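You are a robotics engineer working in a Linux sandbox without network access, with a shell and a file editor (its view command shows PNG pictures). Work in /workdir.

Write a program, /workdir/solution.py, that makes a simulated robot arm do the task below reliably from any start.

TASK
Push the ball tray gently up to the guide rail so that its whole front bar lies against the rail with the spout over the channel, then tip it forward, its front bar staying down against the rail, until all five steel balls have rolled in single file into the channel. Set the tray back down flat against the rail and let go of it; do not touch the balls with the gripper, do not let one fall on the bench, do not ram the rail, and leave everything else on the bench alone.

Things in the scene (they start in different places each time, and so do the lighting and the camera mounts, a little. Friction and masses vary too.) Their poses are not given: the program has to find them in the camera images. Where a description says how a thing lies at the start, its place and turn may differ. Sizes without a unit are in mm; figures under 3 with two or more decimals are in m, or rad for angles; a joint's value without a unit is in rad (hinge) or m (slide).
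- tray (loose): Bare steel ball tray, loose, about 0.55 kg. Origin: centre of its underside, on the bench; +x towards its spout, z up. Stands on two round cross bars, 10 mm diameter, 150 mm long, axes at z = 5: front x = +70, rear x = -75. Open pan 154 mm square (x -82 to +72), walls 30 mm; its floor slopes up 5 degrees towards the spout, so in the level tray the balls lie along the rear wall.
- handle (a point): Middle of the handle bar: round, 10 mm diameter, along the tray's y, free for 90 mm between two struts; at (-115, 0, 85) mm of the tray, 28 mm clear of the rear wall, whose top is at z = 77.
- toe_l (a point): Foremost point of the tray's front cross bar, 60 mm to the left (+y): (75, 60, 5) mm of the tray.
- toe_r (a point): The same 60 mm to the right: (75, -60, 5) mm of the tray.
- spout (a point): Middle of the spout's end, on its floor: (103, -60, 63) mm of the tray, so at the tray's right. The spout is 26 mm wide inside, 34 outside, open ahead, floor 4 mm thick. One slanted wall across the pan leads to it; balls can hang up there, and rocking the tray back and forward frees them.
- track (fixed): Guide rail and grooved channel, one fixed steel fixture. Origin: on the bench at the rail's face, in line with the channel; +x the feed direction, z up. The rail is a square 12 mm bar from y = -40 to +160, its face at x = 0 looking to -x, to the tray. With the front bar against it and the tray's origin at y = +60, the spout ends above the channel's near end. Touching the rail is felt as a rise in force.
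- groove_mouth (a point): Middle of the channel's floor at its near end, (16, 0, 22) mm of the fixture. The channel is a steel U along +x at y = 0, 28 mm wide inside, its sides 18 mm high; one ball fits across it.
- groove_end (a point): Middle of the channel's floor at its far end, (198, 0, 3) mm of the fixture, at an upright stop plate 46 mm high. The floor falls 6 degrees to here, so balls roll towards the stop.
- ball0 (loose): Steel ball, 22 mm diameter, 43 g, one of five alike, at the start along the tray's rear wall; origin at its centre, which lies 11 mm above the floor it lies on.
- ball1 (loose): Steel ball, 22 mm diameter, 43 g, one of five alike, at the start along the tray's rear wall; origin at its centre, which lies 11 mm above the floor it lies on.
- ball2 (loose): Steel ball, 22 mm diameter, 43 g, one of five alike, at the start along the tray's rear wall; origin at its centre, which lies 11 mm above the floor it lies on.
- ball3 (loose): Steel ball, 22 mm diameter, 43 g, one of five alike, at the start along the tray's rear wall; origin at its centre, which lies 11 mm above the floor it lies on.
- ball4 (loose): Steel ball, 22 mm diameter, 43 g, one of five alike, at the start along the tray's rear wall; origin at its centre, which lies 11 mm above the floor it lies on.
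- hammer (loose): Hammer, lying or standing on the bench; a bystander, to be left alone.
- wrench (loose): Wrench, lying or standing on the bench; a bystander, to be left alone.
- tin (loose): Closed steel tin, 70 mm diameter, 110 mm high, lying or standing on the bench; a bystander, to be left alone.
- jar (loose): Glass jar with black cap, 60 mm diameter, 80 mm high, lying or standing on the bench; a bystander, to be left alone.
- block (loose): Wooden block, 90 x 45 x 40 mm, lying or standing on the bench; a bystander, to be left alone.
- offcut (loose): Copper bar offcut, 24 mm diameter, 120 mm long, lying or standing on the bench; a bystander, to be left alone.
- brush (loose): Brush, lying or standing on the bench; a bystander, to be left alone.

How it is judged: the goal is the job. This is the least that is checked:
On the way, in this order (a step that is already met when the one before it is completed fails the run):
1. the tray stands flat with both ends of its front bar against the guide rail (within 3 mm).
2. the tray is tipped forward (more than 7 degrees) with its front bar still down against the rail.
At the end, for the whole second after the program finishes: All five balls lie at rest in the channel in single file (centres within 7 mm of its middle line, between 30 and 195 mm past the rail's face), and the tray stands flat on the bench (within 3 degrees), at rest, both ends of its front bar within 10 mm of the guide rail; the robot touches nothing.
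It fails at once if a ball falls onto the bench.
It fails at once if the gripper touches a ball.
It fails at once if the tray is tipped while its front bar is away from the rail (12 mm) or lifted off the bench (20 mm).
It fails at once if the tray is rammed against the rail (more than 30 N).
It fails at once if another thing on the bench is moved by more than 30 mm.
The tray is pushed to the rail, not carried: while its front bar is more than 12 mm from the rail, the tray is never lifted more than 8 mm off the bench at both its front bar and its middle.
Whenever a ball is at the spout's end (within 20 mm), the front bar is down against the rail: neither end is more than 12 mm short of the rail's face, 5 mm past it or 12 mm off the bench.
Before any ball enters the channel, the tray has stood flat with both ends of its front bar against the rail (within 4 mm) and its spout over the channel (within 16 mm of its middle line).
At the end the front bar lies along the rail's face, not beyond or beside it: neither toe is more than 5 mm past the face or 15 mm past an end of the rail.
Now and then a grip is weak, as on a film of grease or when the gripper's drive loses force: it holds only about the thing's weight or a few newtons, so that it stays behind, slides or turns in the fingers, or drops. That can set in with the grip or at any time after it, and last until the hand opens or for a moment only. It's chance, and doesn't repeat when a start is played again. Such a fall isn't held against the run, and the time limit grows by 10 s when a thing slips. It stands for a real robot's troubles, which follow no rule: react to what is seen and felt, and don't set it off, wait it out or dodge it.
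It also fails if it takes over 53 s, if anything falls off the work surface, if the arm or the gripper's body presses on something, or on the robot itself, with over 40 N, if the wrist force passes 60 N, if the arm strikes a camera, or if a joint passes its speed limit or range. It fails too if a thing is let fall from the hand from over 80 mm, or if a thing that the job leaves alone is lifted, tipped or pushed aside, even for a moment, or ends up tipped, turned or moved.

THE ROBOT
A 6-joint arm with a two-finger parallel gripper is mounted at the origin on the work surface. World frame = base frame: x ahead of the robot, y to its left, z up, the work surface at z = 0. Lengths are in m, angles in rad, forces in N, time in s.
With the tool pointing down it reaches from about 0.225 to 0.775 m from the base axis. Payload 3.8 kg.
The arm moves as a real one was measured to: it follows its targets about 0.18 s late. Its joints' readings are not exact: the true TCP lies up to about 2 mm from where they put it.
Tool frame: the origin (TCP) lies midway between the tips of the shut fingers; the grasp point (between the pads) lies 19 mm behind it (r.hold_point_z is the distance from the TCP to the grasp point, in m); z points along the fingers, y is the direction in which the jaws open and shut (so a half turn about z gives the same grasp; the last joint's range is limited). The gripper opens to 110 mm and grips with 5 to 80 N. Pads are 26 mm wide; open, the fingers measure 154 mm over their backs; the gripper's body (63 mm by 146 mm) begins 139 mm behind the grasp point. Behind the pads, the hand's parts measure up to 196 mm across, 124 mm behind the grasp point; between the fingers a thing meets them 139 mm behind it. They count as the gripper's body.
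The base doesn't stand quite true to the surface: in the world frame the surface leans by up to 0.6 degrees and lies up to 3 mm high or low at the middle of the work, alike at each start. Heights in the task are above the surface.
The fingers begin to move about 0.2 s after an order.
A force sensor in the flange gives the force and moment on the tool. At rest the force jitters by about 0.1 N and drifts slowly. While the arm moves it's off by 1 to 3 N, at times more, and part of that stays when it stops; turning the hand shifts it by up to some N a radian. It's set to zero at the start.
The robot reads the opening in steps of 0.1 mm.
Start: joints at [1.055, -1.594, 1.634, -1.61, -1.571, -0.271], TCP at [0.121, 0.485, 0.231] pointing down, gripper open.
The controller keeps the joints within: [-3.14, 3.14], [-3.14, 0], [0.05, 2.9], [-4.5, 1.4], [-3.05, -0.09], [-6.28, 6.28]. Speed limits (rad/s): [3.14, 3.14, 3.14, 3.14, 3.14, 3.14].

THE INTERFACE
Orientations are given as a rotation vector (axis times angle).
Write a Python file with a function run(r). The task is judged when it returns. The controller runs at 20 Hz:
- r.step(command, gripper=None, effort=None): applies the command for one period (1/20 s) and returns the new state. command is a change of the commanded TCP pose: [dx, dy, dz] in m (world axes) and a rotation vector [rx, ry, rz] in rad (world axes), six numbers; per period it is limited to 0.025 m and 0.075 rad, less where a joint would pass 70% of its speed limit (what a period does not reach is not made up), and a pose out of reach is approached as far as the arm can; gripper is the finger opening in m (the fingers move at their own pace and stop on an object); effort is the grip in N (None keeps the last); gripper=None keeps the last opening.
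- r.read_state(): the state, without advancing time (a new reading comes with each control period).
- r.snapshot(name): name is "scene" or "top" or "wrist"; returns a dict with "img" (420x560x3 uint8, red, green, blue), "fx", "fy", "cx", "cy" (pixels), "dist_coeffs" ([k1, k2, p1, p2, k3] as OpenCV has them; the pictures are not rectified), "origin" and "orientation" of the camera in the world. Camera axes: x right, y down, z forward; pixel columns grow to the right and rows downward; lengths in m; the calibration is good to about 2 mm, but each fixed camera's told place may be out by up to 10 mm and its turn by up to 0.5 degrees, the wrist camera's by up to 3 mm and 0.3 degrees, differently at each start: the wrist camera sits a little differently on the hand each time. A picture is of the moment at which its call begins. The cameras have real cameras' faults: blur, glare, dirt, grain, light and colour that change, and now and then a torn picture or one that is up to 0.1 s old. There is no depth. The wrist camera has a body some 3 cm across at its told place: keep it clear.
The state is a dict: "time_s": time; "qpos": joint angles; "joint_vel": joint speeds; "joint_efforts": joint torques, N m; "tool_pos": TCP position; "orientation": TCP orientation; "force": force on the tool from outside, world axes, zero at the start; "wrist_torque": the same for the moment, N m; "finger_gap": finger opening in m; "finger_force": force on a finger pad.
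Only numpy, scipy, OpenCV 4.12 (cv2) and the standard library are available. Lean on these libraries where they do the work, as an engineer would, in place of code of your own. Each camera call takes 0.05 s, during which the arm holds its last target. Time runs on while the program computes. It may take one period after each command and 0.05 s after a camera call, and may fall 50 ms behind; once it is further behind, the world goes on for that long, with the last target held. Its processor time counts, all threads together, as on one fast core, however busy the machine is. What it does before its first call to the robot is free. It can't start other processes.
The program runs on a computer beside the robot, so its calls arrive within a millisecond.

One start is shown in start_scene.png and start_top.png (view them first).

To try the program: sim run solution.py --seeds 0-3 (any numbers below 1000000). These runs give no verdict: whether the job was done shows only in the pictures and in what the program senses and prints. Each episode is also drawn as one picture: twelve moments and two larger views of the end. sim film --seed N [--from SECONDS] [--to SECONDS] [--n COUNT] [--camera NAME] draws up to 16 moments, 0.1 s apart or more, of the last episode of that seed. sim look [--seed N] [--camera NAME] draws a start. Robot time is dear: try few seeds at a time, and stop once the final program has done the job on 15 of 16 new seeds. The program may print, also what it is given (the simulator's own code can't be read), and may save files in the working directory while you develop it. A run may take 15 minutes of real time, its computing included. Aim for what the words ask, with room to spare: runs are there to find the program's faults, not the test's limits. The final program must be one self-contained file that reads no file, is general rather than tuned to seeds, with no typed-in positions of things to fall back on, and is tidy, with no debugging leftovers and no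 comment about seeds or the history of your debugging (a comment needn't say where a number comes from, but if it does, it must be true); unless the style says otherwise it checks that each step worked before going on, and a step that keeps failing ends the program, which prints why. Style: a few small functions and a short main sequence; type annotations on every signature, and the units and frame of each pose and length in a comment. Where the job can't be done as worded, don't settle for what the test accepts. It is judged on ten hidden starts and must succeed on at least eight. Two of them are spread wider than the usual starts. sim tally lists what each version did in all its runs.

View /workdir/start_scene.png

View /workdir/start_top.png

```bash
cd /workdir; ls -la; sim --help; sim run --help; sim look --help; sim film --help; nproc; python3 -c "import matplotlib, PIL"
```

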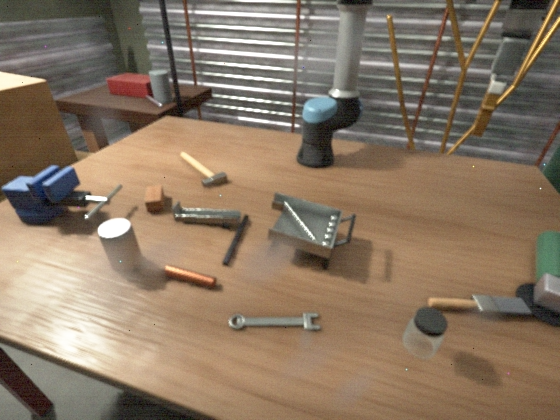

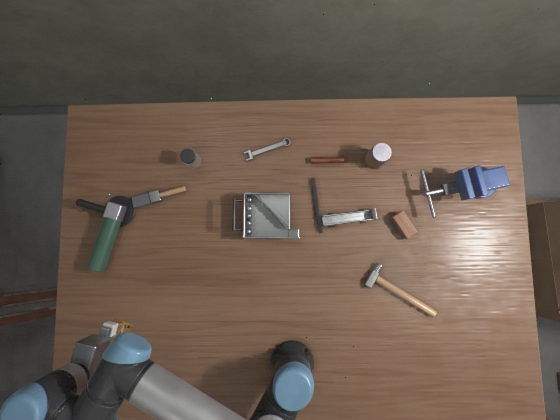

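```text
total 652
drwxr-xr-x  3 agent agent   4096 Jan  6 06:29 .
drwxr-xr-x 23 root  root    4096 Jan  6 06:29 ..
drwxr-xr-x  2 agent agent   4096 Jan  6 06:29 pics
-rw-r--r--  1 agent agent 385415 Jan  1  1970 start_scene.png
-rw-r--r--  1 agent agent 265278 Jan  1  1970 start_top.png
usage: sim [-h] {run,look,film,tally} ...

positional arguments:
  {run,look,film,tally}

options:
  -h, --help            show this help message and exit
usage: sim run [-h] [--seeds SEEDS] [--film] program

positional arguments:
  program

options:
  -h, --help     show this help message and exit
  --seeds SEEDS
  --film
usage: sim look [-h] [--seed SEED] [--camera CAMERA]

options:
  -h, --help       show this help message and exit
  --seed SEED
  --camera CAMERA
usage: sim film [-h] [--seed SEED] [--from START] [--to STOP] [--n N]
                [--camera CAMERA]

options:
  -h, --help       show this help message and exit
  --seed SEED
  --from START
  --to STOP
  --n N
  --camera CAMERA
4
Traceback (most recent call last):
  File "<string>", line 1, in <module>
    import matplotlib, PIL
ModuleNotFoundError: No module named 'matplotlib'
```

```bash
cd /workdir; for s in 0 1 2 3 4 5; do sim look --seed $s --camera top; done; sim look --seed 0 --camera wrist; ls -la pics; sim tally; python3 -c "import cv2,scipy,numpy,sys;print(cv2.__version__,scipy.__version__,numpy.__version__,sys.version)"
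```

```text
picture: /workdir/pics/look_1.png
picture: /workdir/pics/look_2.png
picture: /workdir/pics/look_3.png
picture: /workdir/pics/look_4.png
picture: /workdir/pics/look_5.png
picture: /workdir/pics/look_6.png
picture: /workdir/pics/look_7.png
total 2008
drwxr-xr-x 2 agent agent   4096 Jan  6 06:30 .
drwxr-xr-x 3 agent agent   4096 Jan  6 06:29 ..
-rw-r--r-- 1 agent agent 256592 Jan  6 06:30 look_1.png
-rw-r--r-- 1 agent agent 270524 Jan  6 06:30 look_2.png
-rw-r--r-- 1 agent agent 387688 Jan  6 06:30 look_3.png
-rw-r--r-- 1 agent agent 292544 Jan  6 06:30 look_4.png
-rw-r--r-- 1 agent agent 254400 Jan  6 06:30 look_5.png
-rw-r--r-- 1 agent agent 258667 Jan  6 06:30 look_6.png
-rw-r--r-- 1 agent agent 307367 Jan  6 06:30 look_7.png
no runs yet
4.12.0 1.16.1 2.3.5 3.13.15 (main, Aug  5 2026, 12:25:43) [GCC 15.3.0]
```

```bash
cd /workdir; python3 -c "
import cv2,numpy as np
I=[cv2.imread(f'pics/look_{i}.png') for i in range(1,7)]
print(I[0].shape)
cv2.imwrite('m.png',np.vstack([np.hstack(I[:3]),np.hstack(I[3:])]))"
```

View /workdir/m.png

View /workdir/pics/look_7.png

```text
(420, 560, 3)
```

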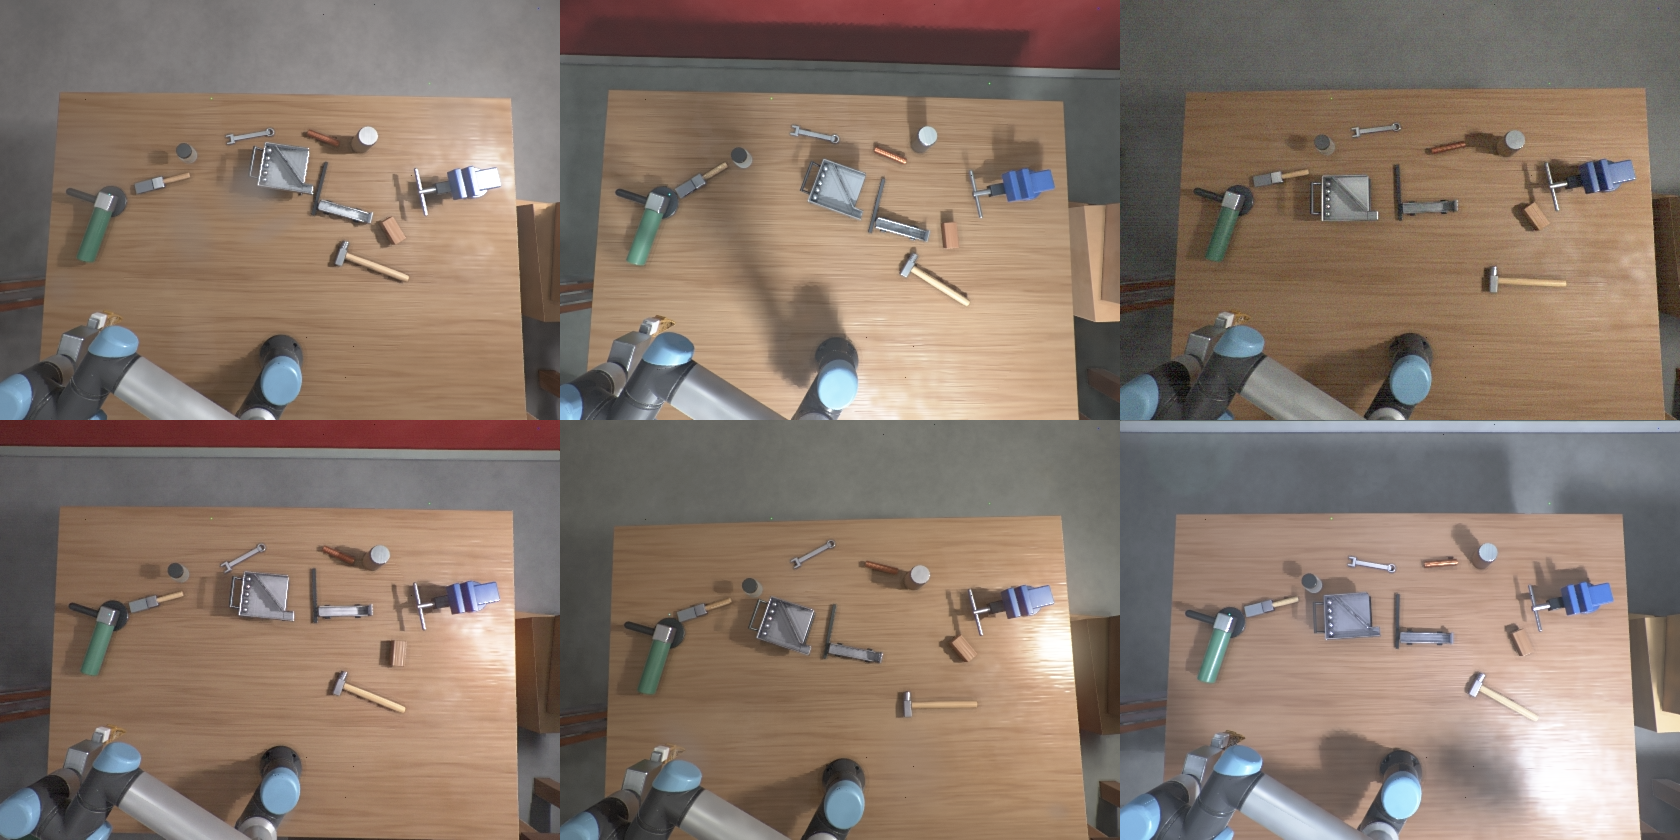

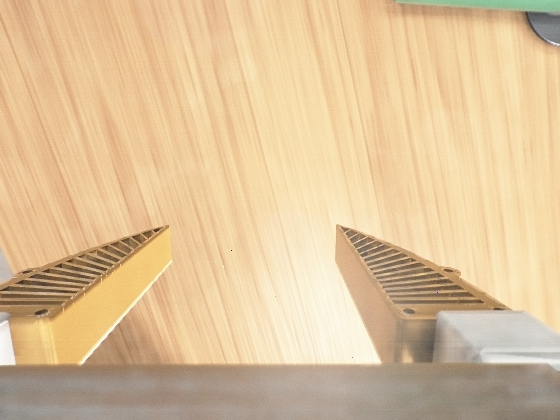

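```bash
cd /workdir; mkdir -p d; cat > e0.py <<'E'
import numpy as np, pickle, time
from scipy.spatial.transform import Rotation as R
def run(r):
    s=r.read_state(); print(s); print(r.hold_point_z, [a for a in dir(r) if a[0]!='_'])
    out={}
    for n in ['top','scene','wrist']:
        c=r.snapshot(n); out[n]=c
        print(n,{k:v for k,v in c.items() if k!='img'})
    Rt=R.from_rotvec(s['orientation'])
    print(Rt.as_matrix())
    c=out['wrist']
    print('cam in tool',Rt.inv().apply(np.array(c['origin'])-s['tool_pos']))
    o=np.array(c['orientation']); print(o.shape)
    print((Rt.inv()*R.from_rotvec(o)).as_matrix())
    pickle.dump(out,open('d/e0.pkl','wb'))
E
sim run e0.py --seeds 0
```

```text
seed 0: ran (1.45 s)
  peaks (forces smoothed over 0.04 s; joint_speed as a share of its limit): {'wrist_N': 0.03, 'joint_speed': 0.0}
  printed:
    {'time_s': 0.0, 'qpos': array([ 1.054704, -1.594296,  1.6338  , -1.610304, -1.5708  , -0.271308]), 'joint_vel': array([ 1.19023020e-03, -4.96004402e-04, -2.48204629e-03, -8.09558335e-04,
           -1.52146567e-03,  3.04155808e-05]), 'joint_efforts': array([-1.75816029e-01, -2.34260303e+01, -2.45634524e+01, -2.81481947e+00,
           -2.89554865e-02,  2.13839130e-03]), 'tool_pos': array([0.12117028, 0.4850948 , 0.23110148]), 'orientation': array([-1.93361212e+00,  2.47602876e+00, -3.13016464e-06]), 'force': array([0., 0., 0.]), 'wrist_torque': array([-5.03763123e-05, -7.08810808e-04,  4.28767029e-04]), 'finger_force': 0.0, 'finger_gap': 0.110466}
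    0.0189 ['IKError', 'hold_point_z', 'read_state', 'snapshot', 'step']
    top {'fx': 342.39625, 'fy': 341.89750000000004, 'cx': 277.02375, 'cy': 207.42624999999998, 'dist_coeffs': array([-0.05383,  0.0624 ,  0.00013,  0.00065, -0.02057]), 'origin': array([0.42798413, 0.01339209, 1.23111491]), 'orientation': array([-2.18811937,  2.17060459, -0.07875413])}
    scene {'fx': 305.86500000000007, 'fy': 305.86500000000007, 'cx': 279.6633333333333, 'cy': 215.78833333333333, 'dist_coeffs': array([0., 0., 0., 0., 0.]), 'origin': array([1.11874584, 0.15662533, 0.55795725]), 'orientation': array([-1.47875594, -1.90025593,  0.92093252])}
    wrist {'fx': 344.14625, 'fy': 343.72625, 'cx': 280.43625, 'cy': 209.2025, 'dist_coeffs': array([-0.05323,  0.06513, -0.00015,  0.00017, -0.02285]), 'origin': array([0.15466632, 0.54384513, 0.45155884]), 'orientation': array([ 2.91902668, -0.35808937, -0.03800258])}
    [[-2.42347087e-01 -9.70189615e-01  5.00745790e-06]
     [-9.70189615e-01  2.42347087e-01  1.38211319e-06]
     [-2.55445470e-06 -4.52323254e-06 -1.00000000e+00]]
    cam in tool [-0.06511718 -0.01826053 -0.22045711]
    (3,)
    [[-5.38980049e-04  9.79648715e-01  2.00718971e-01]
     [-9.99999188e-01 -7.59794702e-04  1.02308362e-03]
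     [ 1.15476776e-03 -2.00718257e-01  9.79648329e-01]]
1 run
```

```bash
cd /workdir; cat > lib.py <<'E'
import numpy as np, cv2, pickle
from scipy.spatial.transform import Rotation as R
def K(c): return np.array([[c['fx'],0,c['cx']],[0,c['fy'],c['cy']],[0,0,1]])
def back(c,uv,z):
    n=cv2.undistortPoints(np.array(uv,float).reshape(-1,1,2),K(c),np.array(c['dist_coeffs'],float)).reshape(-1,2)
    d=R.from_rotvec(c['orientation']).apply(np.c_[n,np.ones(len(n))])
    return c['origin']+d*((z-c['origin'][2])/d[:,2])[:,None]
def proj(c,P):
    p=R.from_rotvec(c['orientation']).inv().apply(np.array(P).reshape(-1,3)-c['origin'])
    return cv2.projectPoints(p,np.zeros(3),np.zeros(3),K(c),np.array(c['dist_coeffs'],float))[0].reshape(-1,2)
E
python3 -c "
from lib import *
c=pickle.load(open('d/e0.pkl','rb'))['top']
print(back(c,[(283,165),(253,162)],0.07),back(c,[(316,205),(325,163),(372,218)],0.01))"
```

```text
[[6.64729478e-01 5.23972882e-04 7.00000000e-02]
 [6.74529309e-01 1.03860380e-01 7.00000000e-02]] [[ 0.53257021 -0.11923286  0.01      ]
 [ 0.68554222 -0.15201002  0.01      ]
 [ 0.48744739 -0.31970851  0.01      ]]
```

```bash
cd /workdir; cat > e1.py <<'E'
import numpy as np, pickle, time
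from scipy.spatial.transform import Rotation as R
class A:
    def __init__(s,r):
        s.r=r; st=r.read_state(); s.p=np.array(st['tool_pos']); s.R=R.from_rotvec(st['orientation'])
    def go(s,p,Rg,v=0.35,w=1.0,g=None):
        p=np.array(p,float); p0,R0=s.p,s.R; rv=(Rg*R0.inv()).as_rotvec()
        n=int(max(np.linalg.norm(p-p0)/v,np.linalg.norm(rv)/w)*20*1.5)+2
        for i in range(1,n+1):
            u=i/n;u=u*u*(3-2*u); q=p0+(p-p0)*u; Q=R.from_rotvec(rv*u)*R0
            s.r.step(np.r_[q-s.p,(Q*s.R.inv()).as_rotvec()],gripper=g); s.p,s.R=q,Q
        for i in range(10): st=s.r.step(np.zeros(6))
        print(np.round(st['tool_pos']-p,4),np.round((R.from_rotvec(st['orientation'])*Rg.inv()).as_rotvec(),4),np.round(st['force'],2),np.round(st['qpos'],2),st['time_s'])
def ori(h,lean=0):
    return R.from_euler('z',h,degrees=True)*R.from_euler('x',180+lean,degrees=True)
def run(r):
    a=A(r); out=[r.snapshot('top'),r.snapshot('scene')]
    for p,h,l in [((0.6,0.0,0.2),0,0),((0.64,0.0,0.13),0,0),((0.6,-0.15,0.13),0,0),((0.55,-0.2,0.10),0,0),((0.6,-0.05,0.15),0,-25),((0.62,0.05,0.14),0,-25),((0.58,-0.1,0.14),0,30),((0.56,-0.05,0.16),-90,0),((0.56,-0.05,0.16),-180,0)]:
        a.go(p,ori(h,l)); out.append(r.snapshot('wrist'))
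    pickle.dump(out,open('d/e1.pkl','wb'))
E
sim run e1.py --seeds 0; python3 -c "
from lib import *
o=pickle.load(open('d/e1.pkl','rb'))
I=[c['img'][...,::-1] for c in o[2:]]
cv2.imwrite('m.png',np.vstack([np.hstack(I[i:i+3]) for i in (0,3,6)]))"
```

View /workdir/m.png

```text
seed 0: ran (18.7 s)
  peaks (forces smoothed over 0.04 s; joint_speed as a share of its limit): {'wrist_N': 2.03, 'joint_speed': 0.52}
  printed:
    [-0.  0. -0.] [ 0.      0.     -0.0002] [-9.   -6.5  -0.19] [-0.23 -1.35  1.44 -1.66 -1.57 -3.37] 3.6
    [-0.0001 -0.      0.0001] [ 0.      0.0001 -0.    ] [-8.16 -6.77  0.24] [-0.21 -1.22  1.46 -1.81 -1.57 -3.35] 4.55
    [ 0.      0.0001 -0.    ] [ 0.      0.     -0.0001] [-7.99 -6.69 -0.27] [-0.46 -1.27  1.53 -1.82 -1.57 -3.6 ] 5.85
    [0.0001 0.0001 0.0001] [ 0.      0.     -0.0001] [-8.26 -6.38  0.18] [-0.58 -1.33  1.68 -1.92 -1.57 -3.72] 6.8
    [-0.     -0.0001 -0.0001] [0.0005 0.0001 0.0001] [-8.12 -6.96  0.29] [-0.07 -1.29  1.59 -1.9  -2.01 -3.22] 8.15
    [-0.     -0.0002  0.    ] [0.     0.     0.0001] [-8.36 -7.67  0.09] [ 0.1  -1.19  1.46 -1.79 -2.   -3.04] 9.2
    [ 0.  0. -0.] [-0.0003 -0.     -0.    ] [-8.27 -6.59 -0.7 ] [-0.65 -1.21  1.45 -1.47 -1.16 -3.86] 11.25
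    [ 0. -0.  0.] [ 0.     -0.      0.0002] [-1.96  0.05  0.08] [-0.33 -1.42  1.63 -1.78 -1.57 -1.9 ] 14.35
    [-0. -0.  0.] [-0.     -0.      0.0002] [ 5.57 -6.46 -0.21] [-0.33 -1.42  1.63 -1.78 -1.57 -0.33] 17.35
seed 0 drawn, picture: /workdir/pics/film_2_0.png
1 run
```

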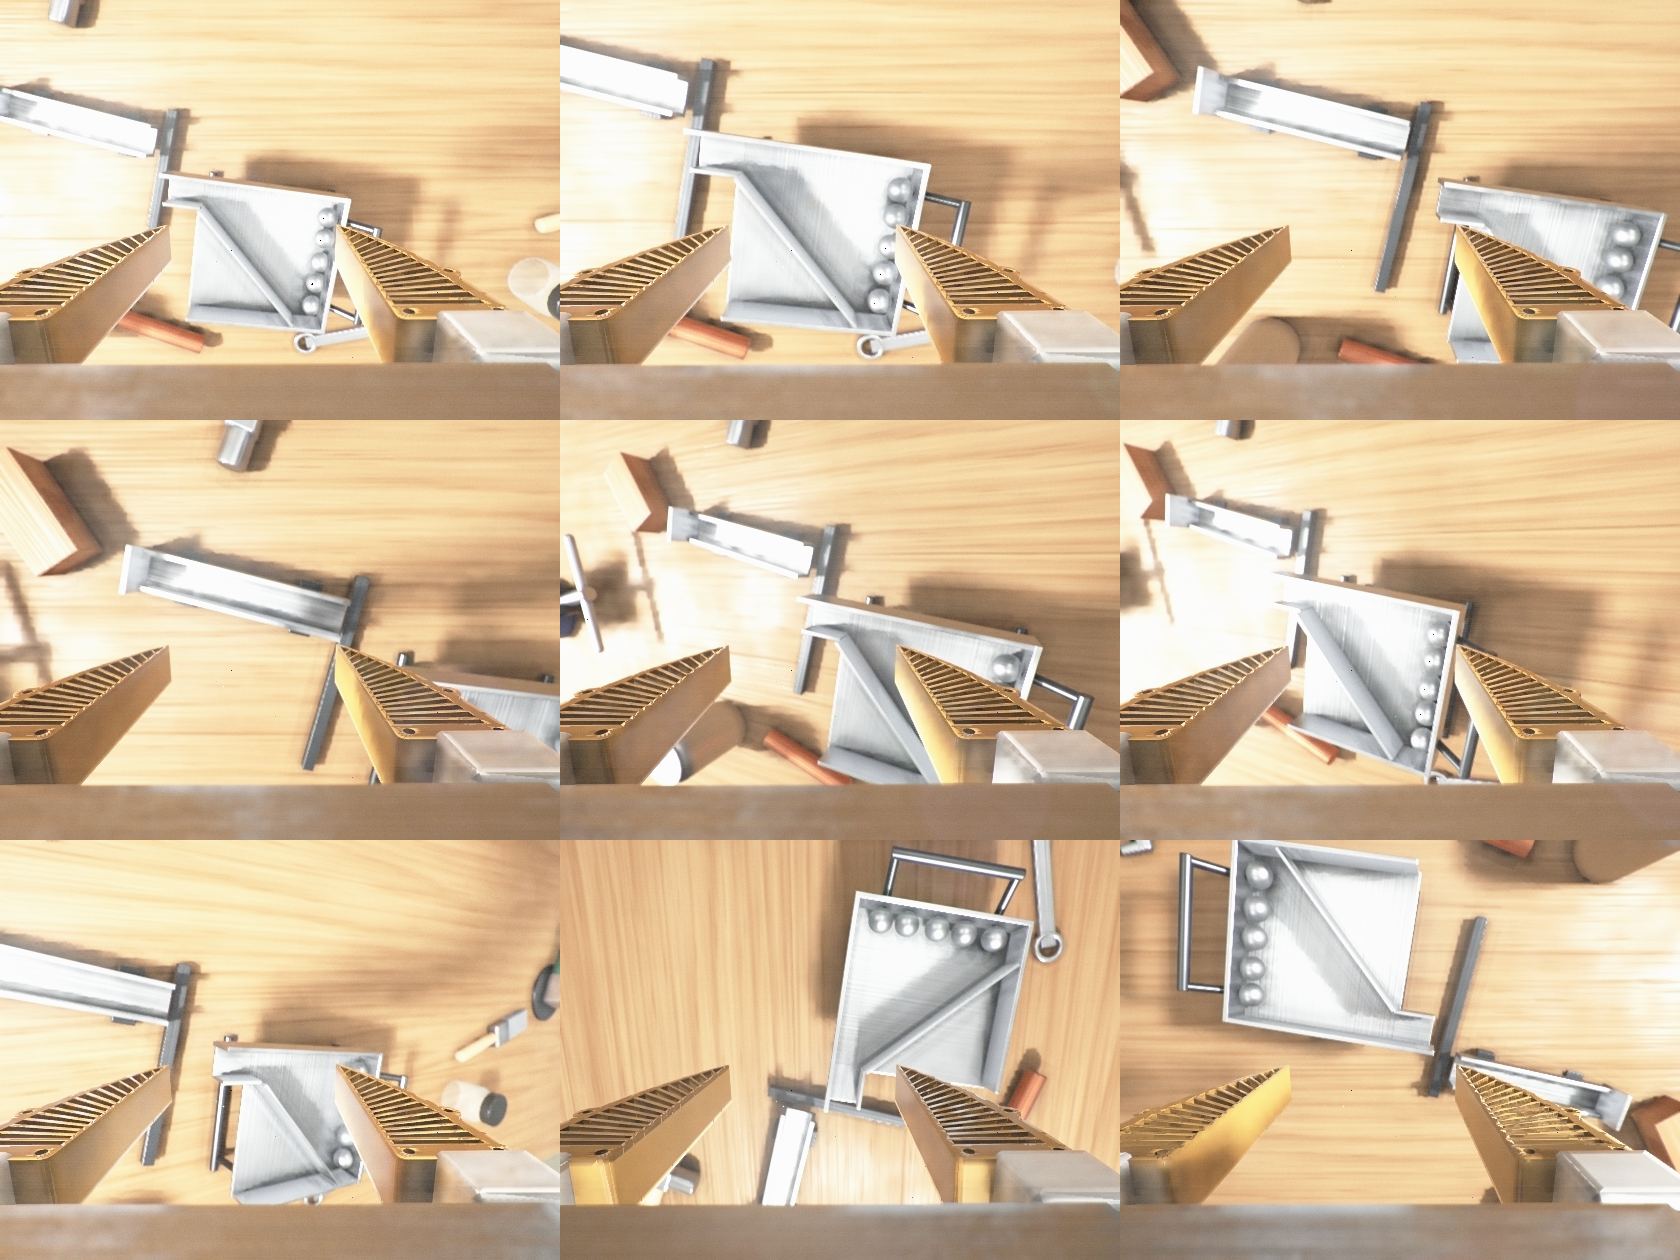

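```bash
cd /workdir; python3 -c "
from lib import *
o=pickle.load(open('d/e1.pkl','rb'))[2:]
def cr(i,x,y,w=280,h=280): return cv2.resize(o[i]['img'][y:y+h,x:x+w,::-1],None,fx=3,fy=3,interpolation=cv2.INTER_CUBIC)
cv2.imwrite('m.png',np.vstack([np.hstack([cr(7,230,0),cr(8,50,0)]),np.hstack([cr(3,110,90),cr(2,60,40)])]))"
```

View /workdir/m.png

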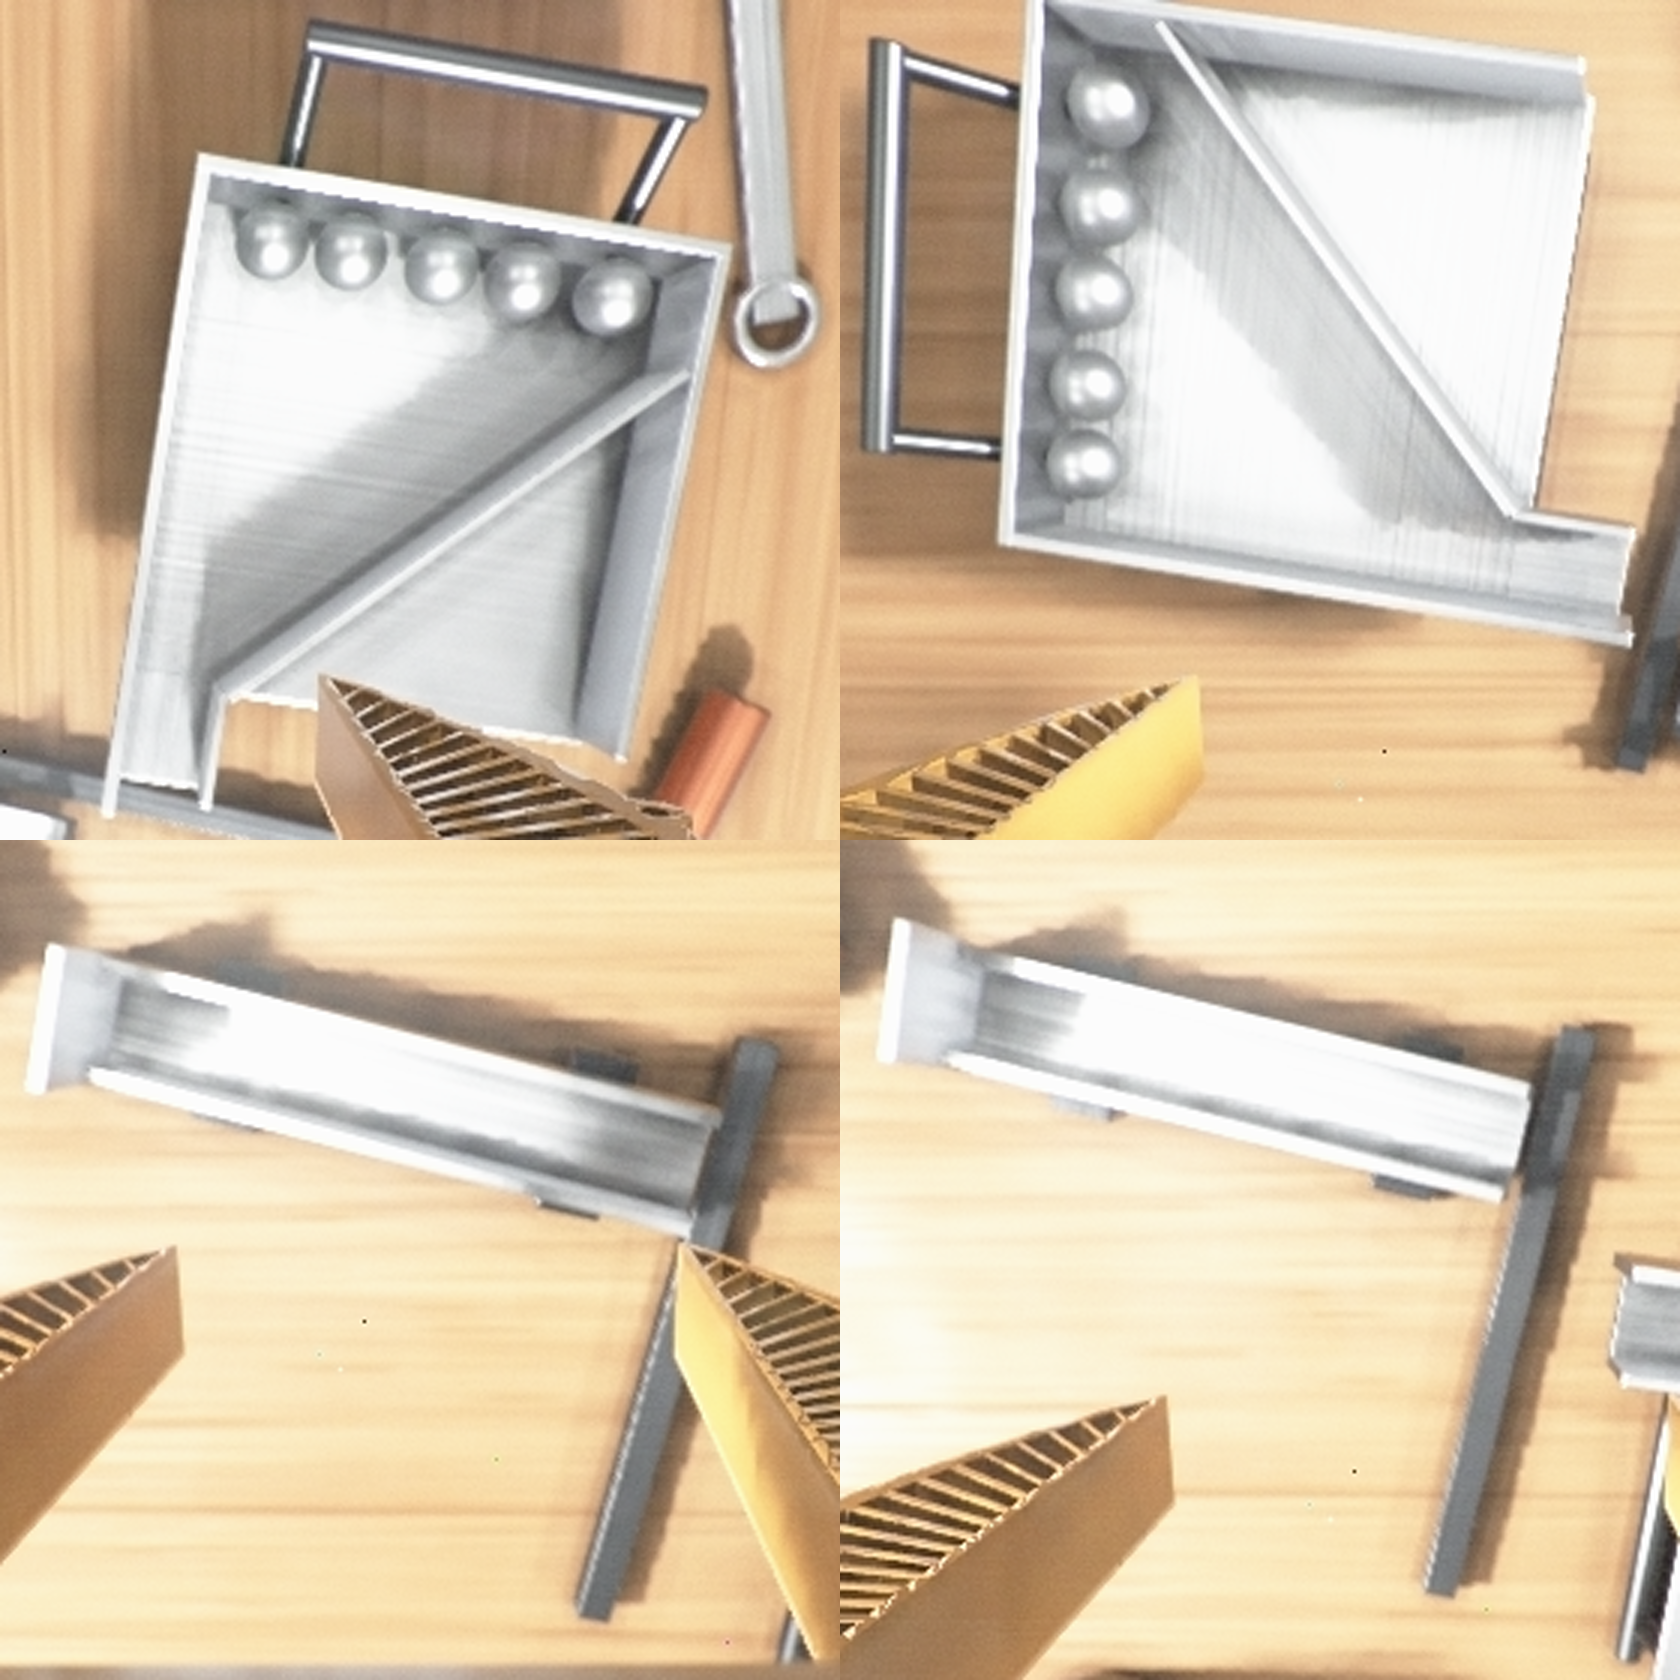

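```bash
cd /workdir; cat > meas.py <<'E'
from lib import *
from scipy.optimize import least_squares
o=pickle.load(open('d/e1.pkl','rb'))[2:]
def px(x0,y0,X,Y): return (x0+(X+.5)/3-.5,y0+(Y+.5)/3-.5)
def tri(obs):
    f=lambda P:np.concatenate([proj(o[i],P)[0]-uv for i,uv in obs])
    s=least_squares(f,[.6,0,.05]); return s.x,np.abs(s.fun).max()
a=lambda X,Y:(7,px(230,0,X,Y)); b=lambda X,Y:(8,px(50,0,X-840,Y))
pan=R.from_euler('y',-5,degrees=True)
def T(p,P): return R.from_euler('z',p[3]).apply(P)+p[:3]
def pn(u,v,w): return pan.apply([u/1e3,v/1e3,w/1e3])+[0,0,.054]
for view,ob in [(7,[(pn(-79,-77,30),a(199,153)),(pn(-79,77,30),a(731,244)),(pn(75,77,30),a(626,762)),(pn(103,-77,30),a(102,815))]),
                (8,[(pn(-79,-77,30),b(999,543)),(pn(75,77,30),b(1585,58)),(pn(103,-77,30),b(1632,645))])]:
    s=least_squares(lambda p:np.concatenate([proj(o[view],T(p,P))[0]-uv[1] for P,uv in ob]),[.66,0,0,-1.7]); print(s.x,s.fun.round(1)); p=s.x
    def loc(uv,w,inpan=True):
        def f(q):
            P=pn(q[0],q[1],w) if inpan else np.array([q[0],q[1],w])/1e3
            return proj(o[view],T(p,P))[0]-uv[1]
        return least_squares(f,[0,0.],diff_step=None,x_scale=100).x.round(1)
    if view==7: print('slant',loc(a(690,378),30),loc(a(224,692),30),'spoutL',loc(a(206,808),30),'handle',loc(a(308,36),85,0),loc(a(706,104),85,0),'strut',loc(a(318,56),85,0),loc(a(682,120),85,0),'ball',loc(a(272,243),11),loc(a(612,297),11))
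    else: print('slant',loc(b(1160,22),30),loc(b(1514,515),30),'spoutL',loc(b(1634,534),30),'handle',loc(b(880,451),85,0),loc(b(888,39),85,0),'floor',loc(b(1535,505),0),loc(b(1594,98),0))
c=lambda X,Y:(3,px(110,90,X,Y-840)); d=lambda X,Y:(2,px(60,40,X-840,Y-840))
ob=[((0,-40,12),c(778,1046)),((12,-40,12),c(740,1040)),((0,160,12),c(608,1620)),((12,160,12),c(576,1614)),((0,-40,12),d(1594,1030)),((0,160,12),d(1454,1598)),((12,160,12),d(1424,1592))]
s=least_squares(lambda p:np.concatenate([proj(o[uv[0]],T(p,np.array(P)/1e3))[0]-uv[1] for P,uv in ob]),[.53,-.12,0,-1.8]); print(s.x,s.fun.round(1)); p=s.x
def loc(uv,z): return (R.from_euler('z',-p[3]).apply(back(o[uv[0]],uv[1],z/1e3+p[2])[0]-p[:3])*1e3).round(1)
print('stop',loc(c(48,944),46),loc(c(26,1090),46),loc(c(45,1094),46),loc(d(894,919),46),loc(d(877,1060),46))
print('mouth',loc(c(720,1110),40),loc(c(688,1238),40),loc(d(1530,1084),40),loc(d(1502,1201),40),loc(c(692,1224),40))
print('end',loc(c(88,1083),21),loc(c(92,1068),21))
print('sup',loc(d(1372,1190),10),loc(d(1432,1200),10),loc(d(1462,1046),10),loc(d(1114,1120),4))
E
python3 meas.py
```

```bash
cd /workdir; mkdir -p tops; for s in $(seq 100 139); do f=$(sim look --seed $s --camera top | awk '{print $2}'); mv $f tops/$s.png; done; python3 -c "
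import cv2,numpy as np
I=[cv2.imread(f'tops/{i}.png')[90:290,130:470] for i in range(100,140)]
cv2.imwrite('m.png',np.vstack([np.hstack(I[i:i+5]) for i in range(0,40,5)]))"
```

View /workdir/m.png

```text
[ 6.53529801e-01 -5.88700177e-03  1.41454474e-03 -1.70642372e+00] [-3.   2.3  0.8 -0.8  1.9  3.8  0.5 -5.4]
slant [-40.4  72. ] [ 66.8 -46.6] spoutL [101.8 -46.8] handle [-114.1  -50.7] [-112.4   57.1] strut [-109.7  -47.3] [-107.7   51.7] ball [-65.1 -49.7] [-64.2  53.6]
[ 0.65171575 -0.00234004  0.0019823  -1.70218217] [ 2.3  3.4  3.2 -2.6 -5.7 -0.5]
slant [-41.1  72.2] [ 69.8 -44.9] spoutL [103.6 -45.5] handle [-114.1  -50.7] [-112.5   57.3] floor [ 73.  -43.8] [74.4 74.2]
[ 0.54087811 -0.11145446 -0.00450032 -1.80658274] [-0.2 -0.1 -0.3 -1.3  0.5  0.6 -0.3  0.1  0.6  1.2  0.4  0.  -0.5 -0.4]
stop [204.1 -20.5  46. ] [204.2  19.4  46. ] [199.   19.3  46. ] [204.5 -20.5  46. ] [204.7  19.5  46. ]
mouth [ 17.8 -19.   40. ] [16.7 18.3 40. ] [ 17.  -18.2  40. ] [17.  17.4 40. ] [16.7 14.1 40. ]
end [197.5  18.1  21. ] [197.   13.5  21. ]
sup [59.4 25.6 10. ] [39.3 24.2 10. ] [ 40.9 -26.3  10. ] [149.2  23.4   4. ]
```

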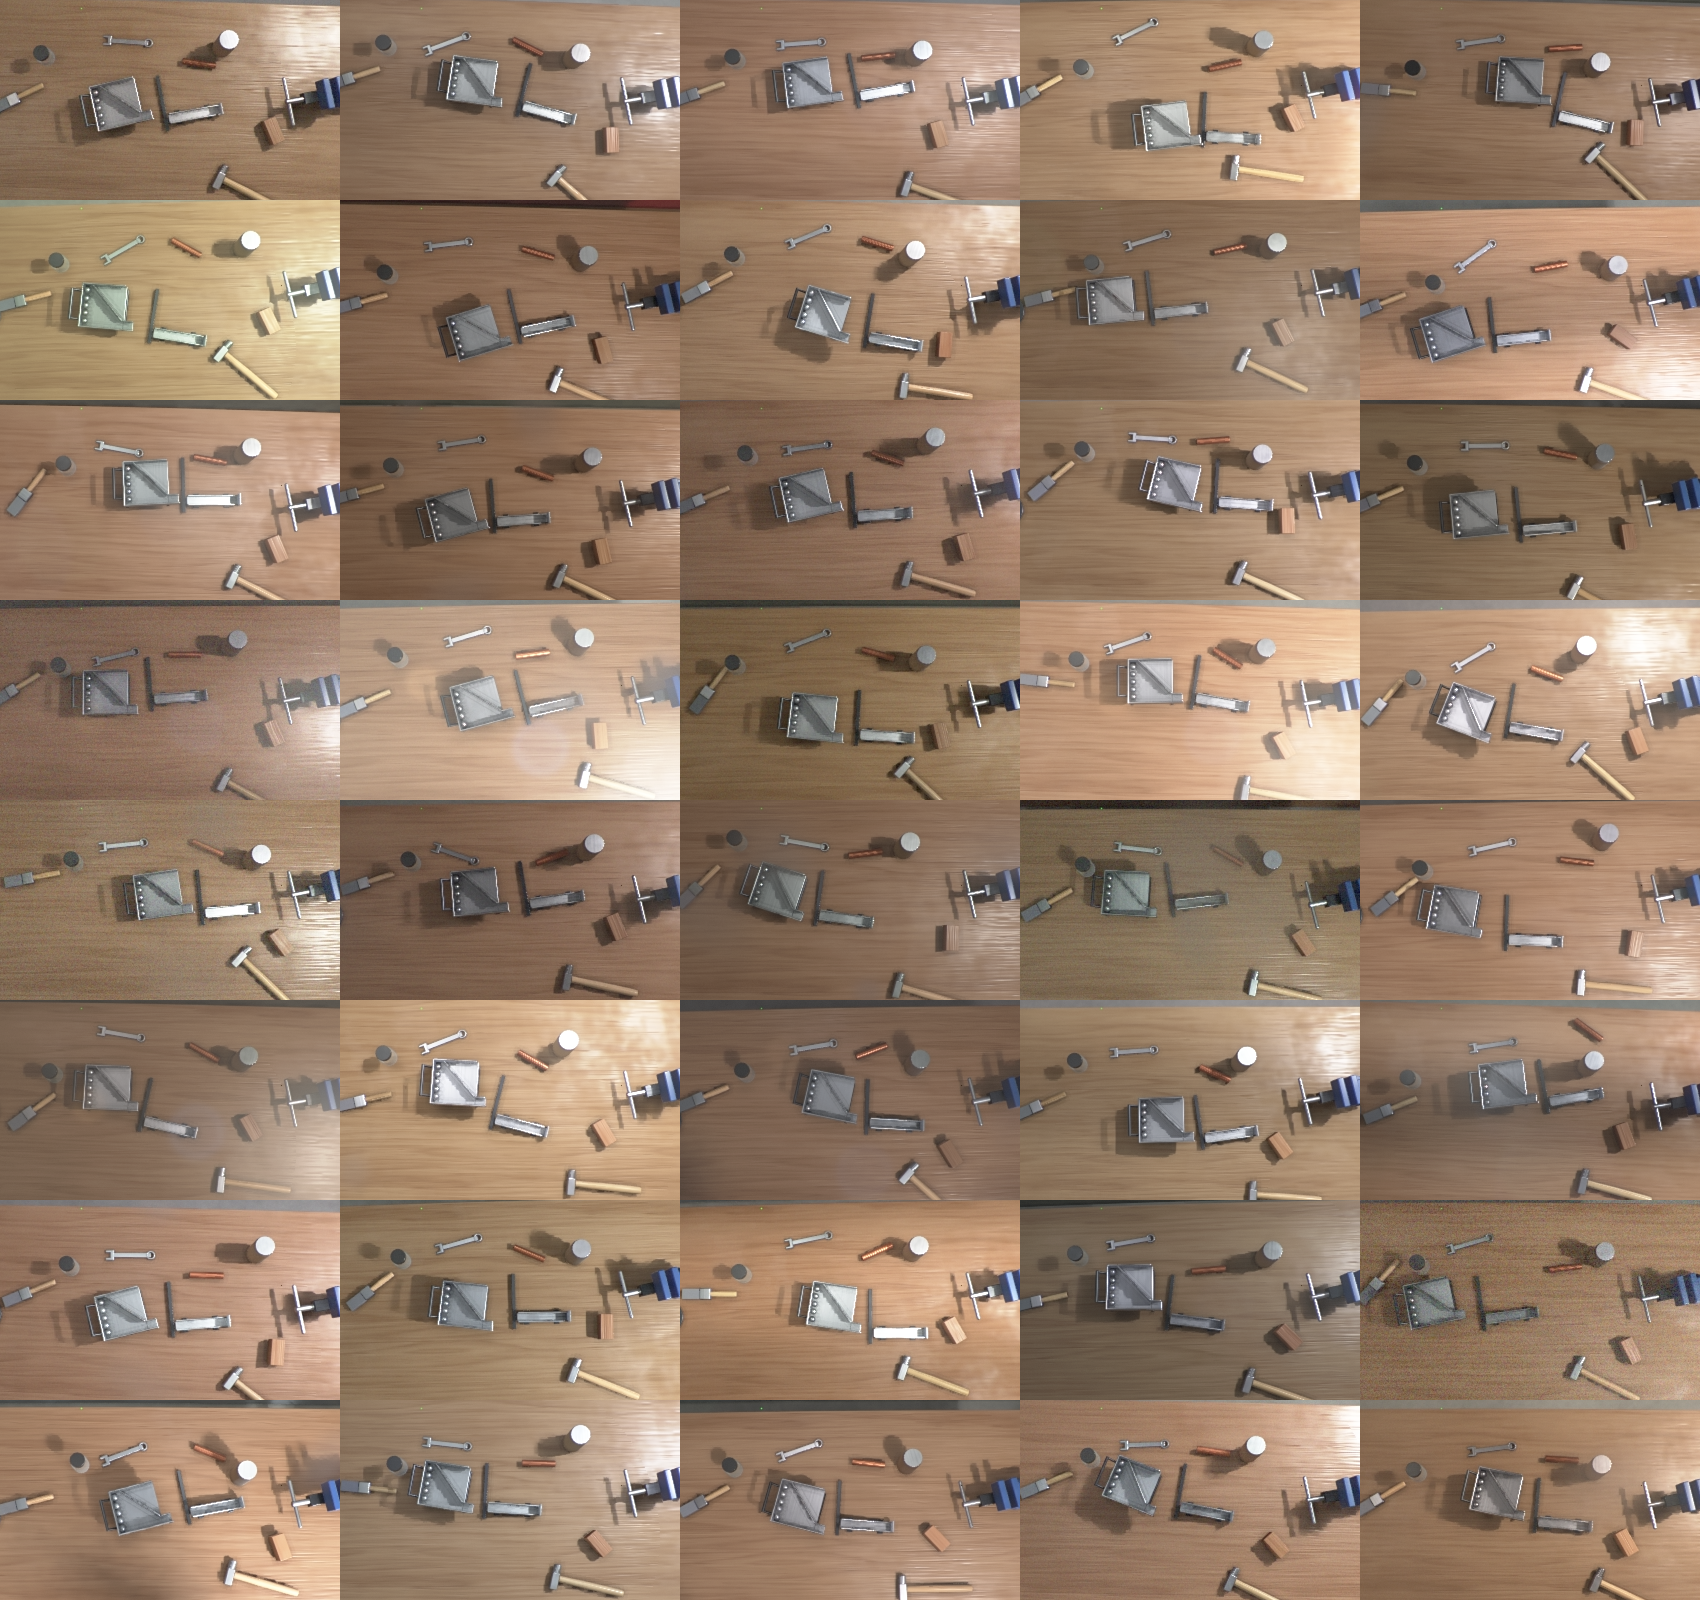

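```bash
cd /workdir; cat > meas2.py <<'E'
exec(open('meas.py').read().split('for view,ob')[0])
pts={'RR':[a(199,153),b(999,543)],'FL':[a(626,762),b(1585,58)],'SR':[a(102,815),b(1632,645)],'SL':[a(206,808),b(1634,534)],'s0':[a(690,378),b(1160,22)],'s1':[a(224,692),b(1514,515)],'h0':[a(308,36),b(880,451)],'h1':[a(706,104),b(888,39)],'b0':[a(272,243),b(1084,461)],'b4':[a(612,297),b(1108,105)]}
for k,v in pts.items():
    P,e=tri(v); print(k,(R.from_euler('z',1.704).apply(P-[.653,-.004,0])*1e3).round(1),round(e,1))
def cr(i,x,y,w=280,h=280): return cv2.resize(o[i]['img'][y:y+h,x:x+w,::-1],None,fx=3,fy=3,interpolation=cv2.INTER_CUBIC)
cv2.imwrite('m.png',np.vstack([np.hstack([cr(1,110,90),cr(4,220,120)]),np.hstack([cr(5,130,100),cr(6,160,130)])]))
E
python3 meas2.py
```

View /workdir/m.png

```text
RR [-79.1 -73.8  90.1] 0.2
FL [ 68.4  70.8 100.4] 0.2
SR [102.4 -76.2 104.7] 0.2
SL [ 99.  -46.6  97.9] 0.1
s0 [-39.6  66.2  96.1] 0.6
s1 [ 65.5 -46.2  92. ] 0.2
h0 [-107.9  -50.9   99.3] 0.2
h1 [-106.    52.2   99.8] 0.3
b0 [-62.1 -49.4  74.7] 0.7
b4 [-61.2  49.9  73.4] 0.6
```

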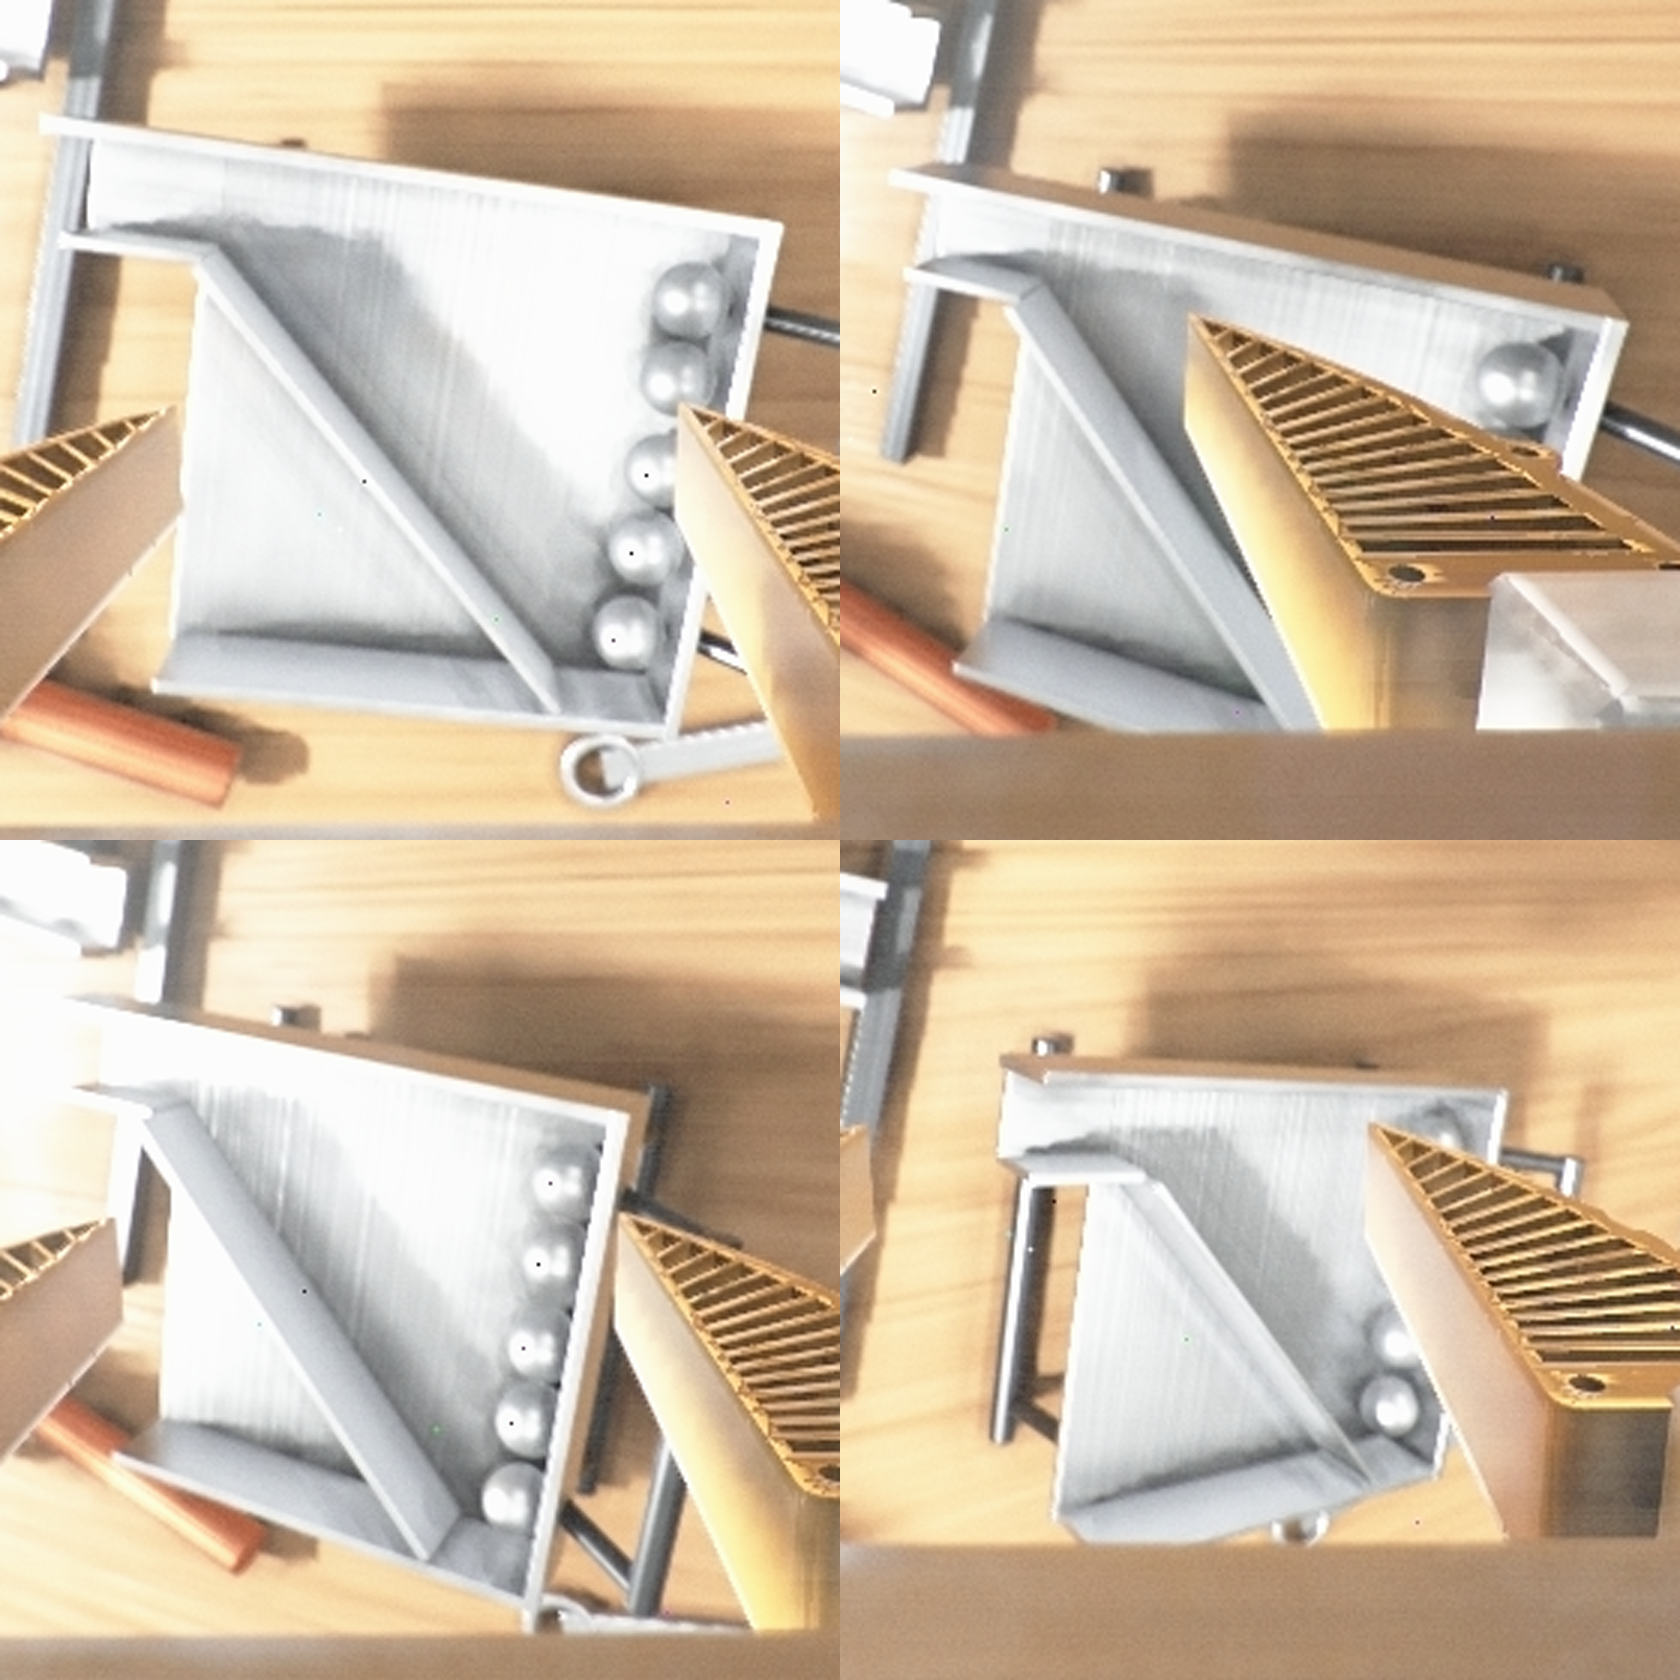

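```bash
cd /workdir; cat > meas3.py <<'E'
exec(open('meas.py').read().split('for view,ob')[0])
e=lambda X,Y:(1,px(110,90,X,Y)); f=lambda X,Y:(4,px(220,120,X-840,Y)); g=lambda X,Y:(5,px(130,100,X,Y-840)); h=lambda X,Y:(6,px(160,130,X-840,Y-840))
pts={'RR':[a(199,153),b(999,543),e(783,223),f(1628,322),g(630,1113),h(1507,1090)],
'RL':[a(731,244),e(680,741),g(540,1603)],
'FL':[a(626,762),b(1585,58),e(153,692),f(953,670),g(111,1460)],
'SR':[a(102,815),b(1632,645),e(41,116),f(892,170),h(1043,1075)],
'SL':[a(211,809),b(1634,528),e(59,247),f(904,279),h(1030,1187)],
's0':[a(690,378),b(1160,22),e(555,710),g(428,1558),h(1370,1486)],
's1':[a(224,692),b(1514,515),e(205,257),f(1015,303),g(147,1120),h(1150,1183)],
'h0':[a(308,36),b(880,451),h(1572,1158)],'h1':[a(706,104),b(888,39)],
'fb':[f(1110,170),g(285,1008),h(1050,1038)],
'ff':[b(1590,98),e(172,638),f(985,620),g(160,1418),h(1057,1515)],
'sf':[e(92,140),a(122,778),b(1622,612),h(1003,1075)],
'b0':[a(272,243),b(1084,461),e(688,300),f(1520,385),g(560,1185)],'b4':[a(612,297),b(1108,105),e(625,632),g(513,1498),h(1393,1410)]}
names=list(pts)
def cam(i,m):
    c=dict(o[i]); Q=R.from_rotvec(c['orientation']); c['origin']=c['origin']+Q.apply(m[:3]); c['orientation']=(Q*R.from_rotvec(m[3:])).as_rotvec(); return c
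def res(x):
    m=x[:6]; C=[cam(i,m) for i in range(9)]; r=[m[:3]/.003,m[3:]/.005]
    for k,n in enumerate(names):
        for i,uv in pts[n]: r.append(proj(C[i],x[6+3*k:9+3*k])[0]-uv)
    return np.concatenate(r)
s=least_squares(res,np.r_[np.zeros(6),np.concatenate([tri(pts[n])[0] for n in names])],x_scale=.001)
print(s.x[:6],np.abs(s.fun).max(),s.fun.std())
P=dict(zip(names,s.x[6:].reshape(-1,3)))
d=P['RL']-P['RR']; yaw=np.arctan2(d[1],d[0])-np.pi/2; mid=(P['RL']+P['RR'])/2; print(yaw,mid)
for n in names:
    q=R.from_euler('z',-yaw).apply(P[n]-mid)*1e3+[-82,0,77]; print(n,q.round(1),pan.inv().apply(q-[0,0,54]).round(1))
E
python3 meas3.py
```

```text
[ 0.00036078 -0.00297756  0.00047984  0.00023185  0.00210821 -0.00131832] 3.028342214886493 0.7151868128358772
-1.715882059269704 [0.66735039 0.07928582 0.07323263]
RR [-82.  -76.8  78.2] [-79.6 -76.8  31.3]
RL [-82.   76.8  75.8] [-79.8  76.8  28.9]
FL [70.2 76.5 90.6] [73.1 76.5 30.3]
SR [107.9 -76.5  94.7] [111.  -76.5  31.1]
SL [104.5 -43.8  86.8] [106.9 -43.8  23.5]
s0 [-44.5  73.   78.8] [-42.1  73.   28.6]
s1 [ 67.8 -45.3  85.7] [ 70.3 -45.3  25.7]
h0 [-112.9  -53.    87.6] [-109.5  -53.    43.3]
h1 [-111.8   54.8   89.6] [-108.2   54.8   45.2]
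fb [ 71.9 -75.6   9.1] [ 67.7 -75.6 -51. ]
ff [73.5 74.7 62.1] [73.9 74.7  1.7]
sf [107.  -71.4  64.1] [107.5 -71.4   0.7]
b0 [-63.7 -51.3  65.6] [-62.5 -51.3  17.1]
b4 [-64.1  52.5  63.5] [-63.   52.5  15. ]
```

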